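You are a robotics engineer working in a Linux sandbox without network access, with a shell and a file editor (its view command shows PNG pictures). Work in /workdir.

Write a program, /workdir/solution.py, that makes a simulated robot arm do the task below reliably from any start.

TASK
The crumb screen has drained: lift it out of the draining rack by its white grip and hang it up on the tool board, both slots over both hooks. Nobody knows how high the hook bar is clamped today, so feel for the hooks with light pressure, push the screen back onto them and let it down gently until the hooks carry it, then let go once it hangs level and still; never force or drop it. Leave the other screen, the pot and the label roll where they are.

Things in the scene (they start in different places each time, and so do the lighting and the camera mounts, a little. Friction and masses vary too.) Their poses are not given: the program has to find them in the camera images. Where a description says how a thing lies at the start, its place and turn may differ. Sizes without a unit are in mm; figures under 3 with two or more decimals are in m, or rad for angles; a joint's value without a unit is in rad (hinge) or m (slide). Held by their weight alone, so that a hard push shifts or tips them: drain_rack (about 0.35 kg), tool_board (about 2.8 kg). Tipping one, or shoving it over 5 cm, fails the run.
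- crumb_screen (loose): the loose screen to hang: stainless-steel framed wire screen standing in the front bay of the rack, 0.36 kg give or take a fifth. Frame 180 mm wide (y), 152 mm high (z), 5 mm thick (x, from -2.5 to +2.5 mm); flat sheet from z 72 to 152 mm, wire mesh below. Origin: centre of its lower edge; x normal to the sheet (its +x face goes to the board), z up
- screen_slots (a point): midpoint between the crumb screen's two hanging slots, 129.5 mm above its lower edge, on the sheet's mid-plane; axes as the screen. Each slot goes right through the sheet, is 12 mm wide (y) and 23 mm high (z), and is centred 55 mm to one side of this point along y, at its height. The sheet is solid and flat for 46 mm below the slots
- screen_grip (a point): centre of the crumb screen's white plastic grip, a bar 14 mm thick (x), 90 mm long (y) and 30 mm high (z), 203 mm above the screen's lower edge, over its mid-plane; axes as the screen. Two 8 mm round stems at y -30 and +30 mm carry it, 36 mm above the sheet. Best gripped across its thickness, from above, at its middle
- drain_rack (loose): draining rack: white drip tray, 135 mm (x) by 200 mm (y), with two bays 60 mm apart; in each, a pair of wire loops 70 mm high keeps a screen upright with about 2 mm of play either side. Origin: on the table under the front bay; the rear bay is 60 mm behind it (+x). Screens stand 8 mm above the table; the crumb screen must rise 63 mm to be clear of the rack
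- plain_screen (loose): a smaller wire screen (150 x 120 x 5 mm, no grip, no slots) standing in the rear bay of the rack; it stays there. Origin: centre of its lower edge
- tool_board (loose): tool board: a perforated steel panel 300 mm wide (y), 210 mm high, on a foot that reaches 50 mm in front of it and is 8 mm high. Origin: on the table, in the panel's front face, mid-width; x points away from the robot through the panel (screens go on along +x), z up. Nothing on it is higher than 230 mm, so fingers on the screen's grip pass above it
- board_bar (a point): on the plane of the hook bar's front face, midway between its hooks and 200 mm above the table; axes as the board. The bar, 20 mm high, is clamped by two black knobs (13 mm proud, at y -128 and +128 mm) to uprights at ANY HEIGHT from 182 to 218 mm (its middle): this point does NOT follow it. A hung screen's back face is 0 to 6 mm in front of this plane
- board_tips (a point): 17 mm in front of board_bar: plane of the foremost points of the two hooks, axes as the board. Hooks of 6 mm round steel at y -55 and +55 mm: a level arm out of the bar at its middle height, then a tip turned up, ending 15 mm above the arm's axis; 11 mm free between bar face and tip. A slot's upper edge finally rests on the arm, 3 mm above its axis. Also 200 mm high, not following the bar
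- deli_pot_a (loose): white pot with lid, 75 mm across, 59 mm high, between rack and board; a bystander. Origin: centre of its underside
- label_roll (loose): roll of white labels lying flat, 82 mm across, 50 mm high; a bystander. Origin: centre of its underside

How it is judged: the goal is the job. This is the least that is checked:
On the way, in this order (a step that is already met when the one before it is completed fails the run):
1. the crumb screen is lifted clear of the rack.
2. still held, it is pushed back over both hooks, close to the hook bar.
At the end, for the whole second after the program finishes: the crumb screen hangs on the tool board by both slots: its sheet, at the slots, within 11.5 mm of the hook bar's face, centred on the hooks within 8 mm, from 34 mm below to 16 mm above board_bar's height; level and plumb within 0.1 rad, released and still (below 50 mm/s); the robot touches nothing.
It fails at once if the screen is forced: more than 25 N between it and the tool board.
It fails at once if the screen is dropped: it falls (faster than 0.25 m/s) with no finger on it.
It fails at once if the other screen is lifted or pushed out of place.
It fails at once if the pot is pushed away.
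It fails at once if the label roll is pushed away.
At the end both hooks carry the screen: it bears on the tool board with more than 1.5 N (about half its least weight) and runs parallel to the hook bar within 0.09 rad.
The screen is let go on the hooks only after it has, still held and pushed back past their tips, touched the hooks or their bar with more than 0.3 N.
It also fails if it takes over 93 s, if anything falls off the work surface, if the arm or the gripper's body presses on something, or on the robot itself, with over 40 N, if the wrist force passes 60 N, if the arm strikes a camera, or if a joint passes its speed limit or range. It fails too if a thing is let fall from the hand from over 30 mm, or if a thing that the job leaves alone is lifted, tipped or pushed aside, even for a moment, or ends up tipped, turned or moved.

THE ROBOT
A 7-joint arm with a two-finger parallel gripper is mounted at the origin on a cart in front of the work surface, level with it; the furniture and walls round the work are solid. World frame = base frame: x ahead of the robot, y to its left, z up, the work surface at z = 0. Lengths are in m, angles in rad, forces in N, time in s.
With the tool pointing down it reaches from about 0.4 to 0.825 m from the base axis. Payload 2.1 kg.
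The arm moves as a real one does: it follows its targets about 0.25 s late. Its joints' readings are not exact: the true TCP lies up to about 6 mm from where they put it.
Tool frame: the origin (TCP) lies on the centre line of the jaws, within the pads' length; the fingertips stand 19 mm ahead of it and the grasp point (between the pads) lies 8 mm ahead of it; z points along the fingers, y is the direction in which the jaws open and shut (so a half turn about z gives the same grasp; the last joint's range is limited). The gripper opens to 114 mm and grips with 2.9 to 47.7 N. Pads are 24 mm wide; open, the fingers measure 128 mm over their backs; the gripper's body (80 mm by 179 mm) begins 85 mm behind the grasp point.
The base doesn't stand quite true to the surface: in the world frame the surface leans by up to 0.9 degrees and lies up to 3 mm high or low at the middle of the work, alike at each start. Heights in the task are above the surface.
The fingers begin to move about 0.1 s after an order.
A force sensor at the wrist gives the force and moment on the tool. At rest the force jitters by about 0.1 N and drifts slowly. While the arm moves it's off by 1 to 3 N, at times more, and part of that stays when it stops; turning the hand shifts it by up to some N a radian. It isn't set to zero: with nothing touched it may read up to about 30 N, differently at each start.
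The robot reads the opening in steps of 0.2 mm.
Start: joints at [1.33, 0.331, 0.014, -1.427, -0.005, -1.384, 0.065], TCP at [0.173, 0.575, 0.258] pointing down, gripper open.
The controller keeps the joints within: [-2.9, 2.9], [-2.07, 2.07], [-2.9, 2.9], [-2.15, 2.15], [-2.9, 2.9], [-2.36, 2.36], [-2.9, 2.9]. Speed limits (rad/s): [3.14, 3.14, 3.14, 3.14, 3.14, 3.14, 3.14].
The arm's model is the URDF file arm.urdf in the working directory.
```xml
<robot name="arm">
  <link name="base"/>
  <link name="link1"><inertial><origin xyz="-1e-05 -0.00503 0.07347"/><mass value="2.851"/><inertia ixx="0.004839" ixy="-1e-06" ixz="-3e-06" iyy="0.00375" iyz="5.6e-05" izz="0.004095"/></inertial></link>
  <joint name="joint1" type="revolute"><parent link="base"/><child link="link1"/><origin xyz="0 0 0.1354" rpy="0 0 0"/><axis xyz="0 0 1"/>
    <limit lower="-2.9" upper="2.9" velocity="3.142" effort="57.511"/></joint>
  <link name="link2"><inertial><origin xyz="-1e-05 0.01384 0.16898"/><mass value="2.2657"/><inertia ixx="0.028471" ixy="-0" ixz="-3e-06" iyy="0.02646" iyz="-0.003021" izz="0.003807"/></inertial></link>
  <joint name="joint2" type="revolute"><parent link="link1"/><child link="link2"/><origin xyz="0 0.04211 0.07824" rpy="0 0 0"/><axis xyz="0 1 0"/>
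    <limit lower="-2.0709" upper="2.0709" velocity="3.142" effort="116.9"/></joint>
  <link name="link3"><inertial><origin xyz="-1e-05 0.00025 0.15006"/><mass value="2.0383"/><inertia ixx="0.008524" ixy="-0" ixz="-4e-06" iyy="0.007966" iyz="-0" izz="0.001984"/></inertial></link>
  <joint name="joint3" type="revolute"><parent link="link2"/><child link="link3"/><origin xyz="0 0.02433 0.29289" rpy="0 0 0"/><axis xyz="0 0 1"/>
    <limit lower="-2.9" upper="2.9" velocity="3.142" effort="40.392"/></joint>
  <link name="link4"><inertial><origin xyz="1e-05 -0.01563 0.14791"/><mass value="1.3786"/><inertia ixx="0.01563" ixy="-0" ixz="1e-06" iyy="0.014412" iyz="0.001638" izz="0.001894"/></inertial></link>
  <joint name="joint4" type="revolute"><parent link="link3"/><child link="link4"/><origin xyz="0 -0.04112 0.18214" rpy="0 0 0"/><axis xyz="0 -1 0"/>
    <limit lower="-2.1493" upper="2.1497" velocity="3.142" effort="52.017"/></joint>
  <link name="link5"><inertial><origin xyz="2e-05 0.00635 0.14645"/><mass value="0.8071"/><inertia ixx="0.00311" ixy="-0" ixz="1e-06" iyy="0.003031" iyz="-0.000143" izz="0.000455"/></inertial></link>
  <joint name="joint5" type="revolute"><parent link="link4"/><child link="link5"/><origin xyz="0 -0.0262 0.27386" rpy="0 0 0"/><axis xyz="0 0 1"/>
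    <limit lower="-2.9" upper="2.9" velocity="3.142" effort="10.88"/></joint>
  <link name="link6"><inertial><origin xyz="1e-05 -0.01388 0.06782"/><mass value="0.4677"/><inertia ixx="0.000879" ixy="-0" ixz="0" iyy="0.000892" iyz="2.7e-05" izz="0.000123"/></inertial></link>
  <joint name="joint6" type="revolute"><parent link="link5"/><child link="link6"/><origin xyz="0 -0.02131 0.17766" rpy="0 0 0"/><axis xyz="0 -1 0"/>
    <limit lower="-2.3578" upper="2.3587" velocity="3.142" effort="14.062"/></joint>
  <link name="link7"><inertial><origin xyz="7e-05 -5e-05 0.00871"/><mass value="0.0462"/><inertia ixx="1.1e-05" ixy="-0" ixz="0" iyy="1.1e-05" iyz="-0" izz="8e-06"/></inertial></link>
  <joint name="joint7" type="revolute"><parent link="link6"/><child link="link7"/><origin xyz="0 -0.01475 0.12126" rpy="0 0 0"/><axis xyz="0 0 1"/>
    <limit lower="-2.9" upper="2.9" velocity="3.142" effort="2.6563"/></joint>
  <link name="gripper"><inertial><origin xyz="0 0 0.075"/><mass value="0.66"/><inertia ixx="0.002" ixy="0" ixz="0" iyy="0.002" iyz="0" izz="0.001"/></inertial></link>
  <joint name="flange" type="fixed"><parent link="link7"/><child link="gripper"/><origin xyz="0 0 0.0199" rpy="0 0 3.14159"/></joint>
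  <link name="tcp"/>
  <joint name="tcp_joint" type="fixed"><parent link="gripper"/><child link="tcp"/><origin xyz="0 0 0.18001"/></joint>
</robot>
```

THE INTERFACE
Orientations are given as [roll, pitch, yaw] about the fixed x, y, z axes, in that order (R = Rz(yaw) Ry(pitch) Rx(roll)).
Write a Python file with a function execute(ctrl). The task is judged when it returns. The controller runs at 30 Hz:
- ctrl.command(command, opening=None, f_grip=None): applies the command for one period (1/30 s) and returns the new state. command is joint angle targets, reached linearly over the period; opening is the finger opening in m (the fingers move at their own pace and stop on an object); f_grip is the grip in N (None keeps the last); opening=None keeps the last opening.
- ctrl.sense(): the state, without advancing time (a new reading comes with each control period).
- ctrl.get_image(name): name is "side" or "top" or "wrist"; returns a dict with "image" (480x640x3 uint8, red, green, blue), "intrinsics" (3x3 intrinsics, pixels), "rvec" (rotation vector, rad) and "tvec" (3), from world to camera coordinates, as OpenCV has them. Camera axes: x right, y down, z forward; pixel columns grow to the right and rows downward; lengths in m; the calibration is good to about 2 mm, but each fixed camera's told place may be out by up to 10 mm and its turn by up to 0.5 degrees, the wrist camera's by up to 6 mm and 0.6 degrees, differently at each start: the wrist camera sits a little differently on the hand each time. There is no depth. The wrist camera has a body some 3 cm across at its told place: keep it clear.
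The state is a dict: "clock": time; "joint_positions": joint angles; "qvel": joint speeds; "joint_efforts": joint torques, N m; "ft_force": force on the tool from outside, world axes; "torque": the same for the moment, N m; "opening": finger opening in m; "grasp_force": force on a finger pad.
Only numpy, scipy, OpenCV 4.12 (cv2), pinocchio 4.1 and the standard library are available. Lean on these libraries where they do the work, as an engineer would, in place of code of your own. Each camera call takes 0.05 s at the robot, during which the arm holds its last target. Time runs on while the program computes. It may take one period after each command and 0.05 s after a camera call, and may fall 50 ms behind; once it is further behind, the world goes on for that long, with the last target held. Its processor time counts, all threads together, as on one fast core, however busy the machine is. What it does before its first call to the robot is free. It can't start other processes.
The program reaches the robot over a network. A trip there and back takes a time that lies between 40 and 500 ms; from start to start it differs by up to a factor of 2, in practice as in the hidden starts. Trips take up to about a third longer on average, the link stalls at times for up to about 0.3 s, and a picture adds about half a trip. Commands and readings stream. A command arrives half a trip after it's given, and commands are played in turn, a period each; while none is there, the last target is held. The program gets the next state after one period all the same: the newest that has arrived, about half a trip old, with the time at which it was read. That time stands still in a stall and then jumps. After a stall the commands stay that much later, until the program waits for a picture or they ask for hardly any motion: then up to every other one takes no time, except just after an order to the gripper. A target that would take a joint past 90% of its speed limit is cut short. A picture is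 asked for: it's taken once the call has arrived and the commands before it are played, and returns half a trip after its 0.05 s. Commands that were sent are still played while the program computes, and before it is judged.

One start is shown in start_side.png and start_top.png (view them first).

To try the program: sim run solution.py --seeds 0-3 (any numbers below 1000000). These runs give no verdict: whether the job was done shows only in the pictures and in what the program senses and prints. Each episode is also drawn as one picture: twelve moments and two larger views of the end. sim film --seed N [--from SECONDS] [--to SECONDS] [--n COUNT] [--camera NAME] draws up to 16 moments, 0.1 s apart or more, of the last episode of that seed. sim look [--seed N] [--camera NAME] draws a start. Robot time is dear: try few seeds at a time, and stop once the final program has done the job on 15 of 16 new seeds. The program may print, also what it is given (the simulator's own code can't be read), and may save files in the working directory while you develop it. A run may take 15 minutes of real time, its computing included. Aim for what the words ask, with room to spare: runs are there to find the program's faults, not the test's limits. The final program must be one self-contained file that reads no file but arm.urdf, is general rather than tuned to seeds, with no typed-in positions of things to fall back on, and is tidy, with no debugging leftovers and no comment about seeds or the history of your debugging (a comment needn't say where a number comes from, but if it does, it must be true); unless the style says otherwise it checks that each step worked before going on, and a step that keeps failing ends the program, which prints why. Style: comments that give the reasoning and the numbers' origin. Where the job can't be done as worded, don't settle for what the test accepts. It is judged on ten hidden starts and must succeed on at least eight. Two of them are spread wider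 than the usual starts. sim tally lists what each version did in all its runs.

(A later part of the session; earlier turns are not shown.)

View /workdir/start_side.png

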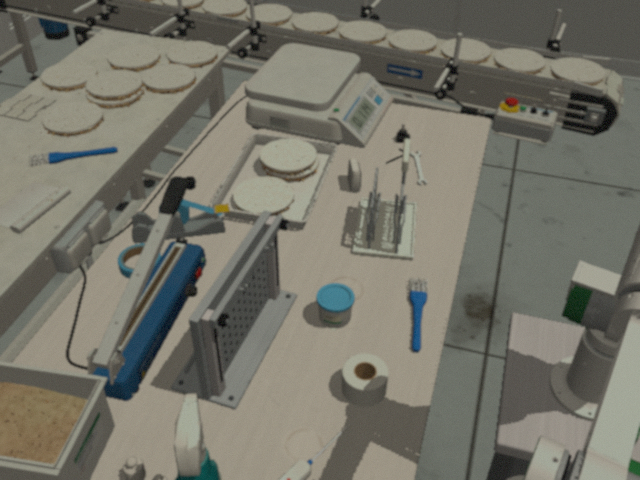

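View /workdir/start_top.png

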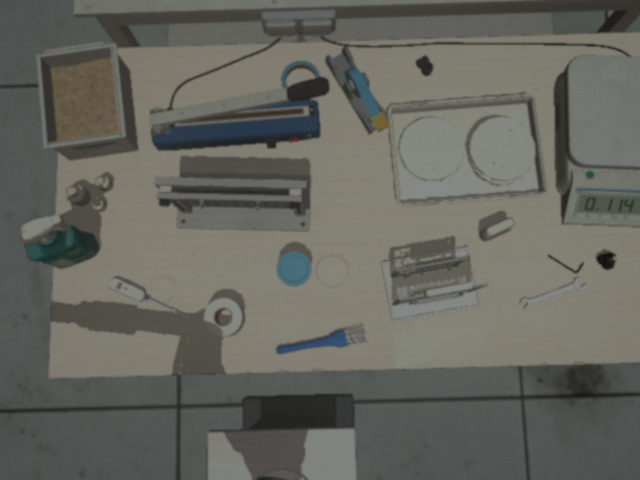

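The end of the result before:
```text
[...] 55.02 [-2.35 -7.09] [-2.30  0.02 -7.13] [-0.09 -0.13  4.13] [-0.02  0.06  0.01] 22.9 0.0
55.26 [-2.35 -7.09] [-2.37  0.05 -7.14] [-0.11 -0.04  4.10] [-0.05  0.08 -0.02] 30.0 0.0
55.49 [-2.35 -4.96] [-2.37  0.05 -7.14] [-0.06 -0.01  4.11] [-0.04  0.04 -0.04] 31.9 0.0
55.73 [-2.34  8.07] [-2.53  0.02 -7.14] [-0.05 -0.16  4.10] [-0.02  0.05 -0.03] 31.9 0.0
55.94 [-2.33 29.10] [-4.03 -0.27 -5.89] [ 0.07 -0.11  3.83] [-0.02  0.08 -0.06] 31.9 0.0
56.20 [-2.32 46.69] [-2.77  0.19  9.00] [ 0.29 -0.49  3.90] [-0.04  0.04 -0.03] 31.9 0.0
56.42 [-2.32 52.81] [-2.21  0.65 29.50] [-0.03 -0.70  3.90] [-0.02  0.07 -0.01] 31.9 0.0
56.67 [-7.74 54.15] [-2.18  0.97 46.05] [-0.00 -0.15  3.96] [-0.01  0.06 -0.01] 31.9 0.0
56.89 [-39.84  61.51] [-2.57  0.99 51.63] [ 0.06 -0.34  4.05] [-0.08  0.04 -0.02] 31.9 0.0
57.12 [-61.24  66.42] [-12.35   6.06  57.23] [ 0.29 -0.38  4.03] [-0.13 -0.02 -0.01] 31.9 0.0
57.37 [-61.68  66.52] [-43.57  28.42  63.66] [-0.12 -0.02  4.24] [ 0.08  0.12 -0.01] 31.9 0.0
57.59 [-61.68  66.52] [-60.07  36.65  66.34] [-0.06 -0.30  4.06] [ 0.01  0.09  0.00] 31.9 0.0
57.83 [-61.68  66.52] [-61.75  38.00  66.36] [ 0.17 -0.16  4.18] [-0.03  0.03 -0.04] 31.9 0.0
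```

View /workdir/pics/film_18_1.png

```bash
cd /workdir; sim run dev/t.py --seeds 2-6
```

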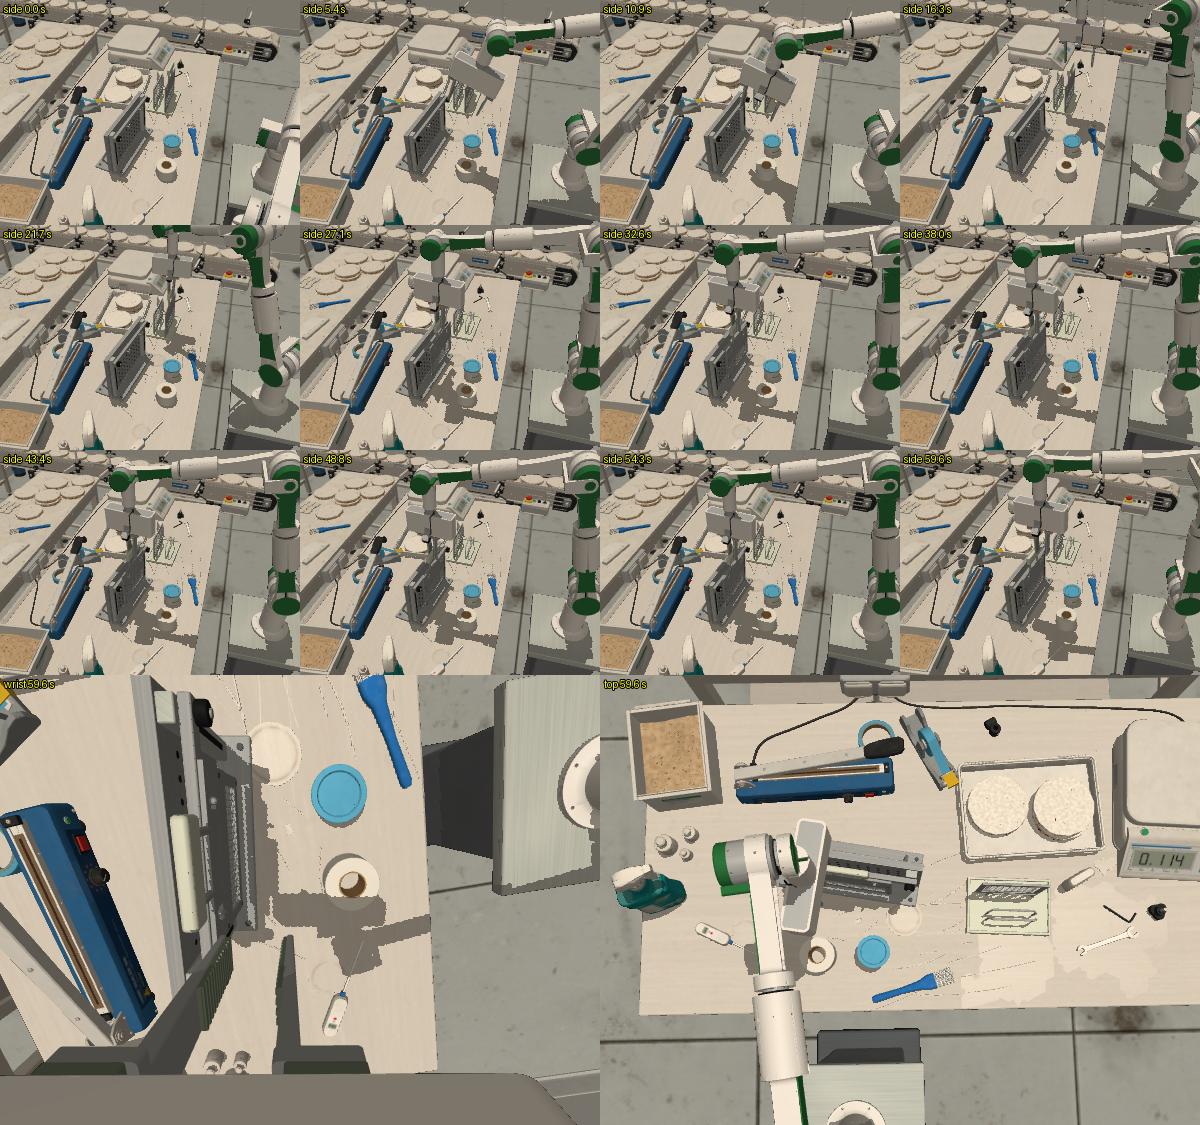

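```text
seed 2: ran (55.76 s, 2.12 s of it while the program computed)
  peaks (forces smoothed over 0.04 s; joint_speed as a share of its limit): {'wrist_N': 4.64, 'joint_speed': 0.52}
  printed:
    the tool boa [85, 67, 74, 81, 88, 77] mount [-1.3 -5.3 -2.2 -0.5 -4.4 -1.8] bar 213.8 [ 549.9  -47.3   -3.3   15.4   -2.2 -120. ]
    the screen i [94, 93] mount [-1.3 -5.  -3.6 -0.3 -4.1 -2.6] bar 213.9 [ 406.  -327.7    1.9   18.    -4.6  -35.3]
    the held scr [97, 83, 72] mount [-1.2 -5.  -3.3  0.  -4.3 -3.2] bar 213.8 [ 0.7 -0.5 -0.1 -7.3  1.   7.2]
    t=42.2 tips -17.2 last 10.0 bar [-0.3 -0.2  6.9] peak [1.4 0.1 0.4]
    seat [-2.6  0.1 -8.4] [0.4 0.3 3.5] peak [1.4 0.3 3.5]
    the held scr [91, 77, 95] mount [-1.  -5.2 -2.9  0.1 -5.  -3.6] bar 213.7 [ 0.2 -0.1 -0.1  1.8 -5.6 -0.8]
    The screen hangs on both hooks: 2.2 mm from the bar, -0.1 mm off centre, -1.8 mm in height, 0.010 rad from true.
    log 79485
seed 3: ran (58.53 s, 2.07 s of it while the program computed)
  peaks (forces smoothed over 0.04 s; joint_speed as a share of its limit): {'wrist_N': 4.09, 'joint_speed': 0.54}
  printed:
    the tool boa [79, 82, 73, 75, 83, 75] mount [-1.5 -1.2  1.   2.   3.7  0.8] bar 185.1 [555.7 141.6   0.5  18.   -2.6  37.7]
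    the screen i [94, 88] mount [-1.5 -0.9  0.4  2.3  3.8  0.6] bar 185.1 [ 440.4 -383.6    3.2   16.1  -12.6   98.7]
    the held scr [92, 80, 74] mount [-1.6 -1.1  0.9  2.4  4.  -1.2] bar 185.1 [ 1.1  0.1 -0.1 -3.4 -6.8  0.9]
    t=45.1 tips -17.3 last 11.7 bar [-0.3  0.   8.6] peak [1.4 0.2 0.3]
    seat [-2.7 -0.1 -6.1] [0.5 0.3 3.5] peak [1.4 0.3 3.5]
    the held scr [74, 84, 92] mount [-1.5 -1.3  1.3  2.2  3.8 -1.7] bar 185.1 [ 0.2 -0.2 -0.2 -1.3 -6.5 -3.2]
    The screen hangs on both hooks: 2.7 mm from the bar, +0.2 mm off centre, +1.6 mm in height, 0.011 rad from true.
    log 94312
seed 4: ran (54.06 s, 2.06 s of it while the program computed)
  peaks (forces smoothed over 0.04 s; joint_speed as a share of its limit): {'wrist_N': 4.78, 'joint_speed': 0.54}
  printed:
    the tool boa [90, 80, 82, 75, 90, 69] mount [-1.1  0.6 -2.2  2.   1.2  1.3] bar 204.9 [631.2 187.9  -2.2  17.   -1.1  17.1]
    the screen i [94, 94] mount [-1.1  1.2 -4.4  2.   1.1  1.6] bar 204.9 [ 452.9 -195.8    3.6   17.7  -11.9  181.2]
    the held scr [100, 77, 82] mount [-1.1  1.2 -4.4  2.4  1.1  1.3] bar 204.9 [ 1.5 -0.3 -0.2 -3.5 -6.6 -0.7]
    t=41.5 tips -17.3 last 11.1 bar [-0.3  0.1  8. ] peak [1.6 0.2 0.5]
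    seat [-2.7  0.1 -6.3] [0.4 0.2 2.4] peak [1.6 0.2 2.7]
    the held scr [98, 91, 98] mount [-1.   1.1 -4.1  2.3  0.7  0.9] bar 204.9 [-0.1  0.  -0.2 -0.1 -4.1 -3.4]
    The screen hangs on both hooks: 2.1 mm from the bar, +0.3 mm off centre, -0.4 mm in height, 0.011 rad from true.
    log 87088
seed 5: ran (59.17 s, 2.02 s of it while the program computed)
  peaks (forces smoothed over 0.04 s; joint_speed as a share of its limit): {'wrist_N': 3.67, 'joint_speed': 0.57}
  printed:
    the tool boa [89, 74, 86, 73, 89, 72] mount [-2.2  2.9 -0.9 -1.3 -1.2 -0.5] bar 181.9 [ 621.5  138.    -1.4   20.9   -1.1 -176.8]
    the screen i [99, 99] mount [-2.3  3.3 -2.5 -1.2 -1.  -1.3] bar 181.9 [ 420.2 -327.1    2.1   17.4  -10.8  157.6]
    the held scr [91, 81, 82] mount [-2.3  3.2 -2.  -1.  -0.9 -2.6] bar 181.9 [ 1.4  0.1 -0.1 -3.3 -9.1  0.3]
    t=45.2 tips -17.5 last 11.2 bar [-0.4  0.   8.1] peak [2.3 0.3 0.5]
    seat [-2.7  0.1 -6.7] [0.4 0.3 3.3] peak [2.3 0.4 3.3]
    the held scr [95, 90, 94] mount [-2.1  2.9 -1.6 -1.2 -1.4 -3.9] bar 181.8 [-0.  -0.2 -0.2  1.5 -2.5  0.1]
    The screen hangs on both hooks: 3.4 mm from the bar, +0.9 mm off centre, +5.3 mm in height, 0.019 rad from true.
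    log 89303
seed 6: ran (58.53 s, 2.22 s of it while the program computed)
  peaks (forces smoothed over 0.04 s; joint_speed as a share of its limit): {'wrist_N': 4.63, 'joint_speed': 0.61}
  printed:
    the tool boa [84, 69, 80, 78, 85, 71] mount [-2.9 -2.   2.1  2.1  2.1  1.3] bar 191.7 [ 550.   194.6    1.8   16.7   -0.5 -157.7]
    the screen i [97, 90] mount [-2.9 -1.8  1.4  2.2  2.2  1.1] bar 191.7 [ 468.7 -289.     4.7   17.3   -9.5  154.3]
    the held scr [99, 75, 71] mount [-2.9 -2.2  2.6  2.3  2.4 -0.2] bar 191.7 [ 1.4  0.4 -0.2 -4.2 -5.8 -2.3]
    t=44.9 tips -17.3 last 12.0 bar [-0.3  0.1  8.9] peak [1.5 0.1 0.7]
    seat [-2.8  0.2 -5.8] [0.5 0.2 3.2] peak [1.5 0.2 3.3]
    the held scr [96, 83, 94] mount [-2.7 -2.4  3.2  2.2  1.7 -0.8] bar 191.7 [ 0.2 -0.  -0.2  2.2 -4.9 -1.3]
    The screen hangs on both hooks: 2.0 mm from the bar, +0.1 mm off centre, -1.7 mm in height, 0.011 rad from true.
    log 121966
seed 2 drawn, picture: /workdir/pics/film_23_2.png
seed 3 drawn, picture: /workdir/pics/film_23_3.png
seed 4 drawn, picture: /workdir/pics/film_23_4.png
seed 5 drawn, picture: /workdir/pics/film_23_5.png
seed 6 drawn, picture: /workdir/pics/film_23_6.png
5 run
```

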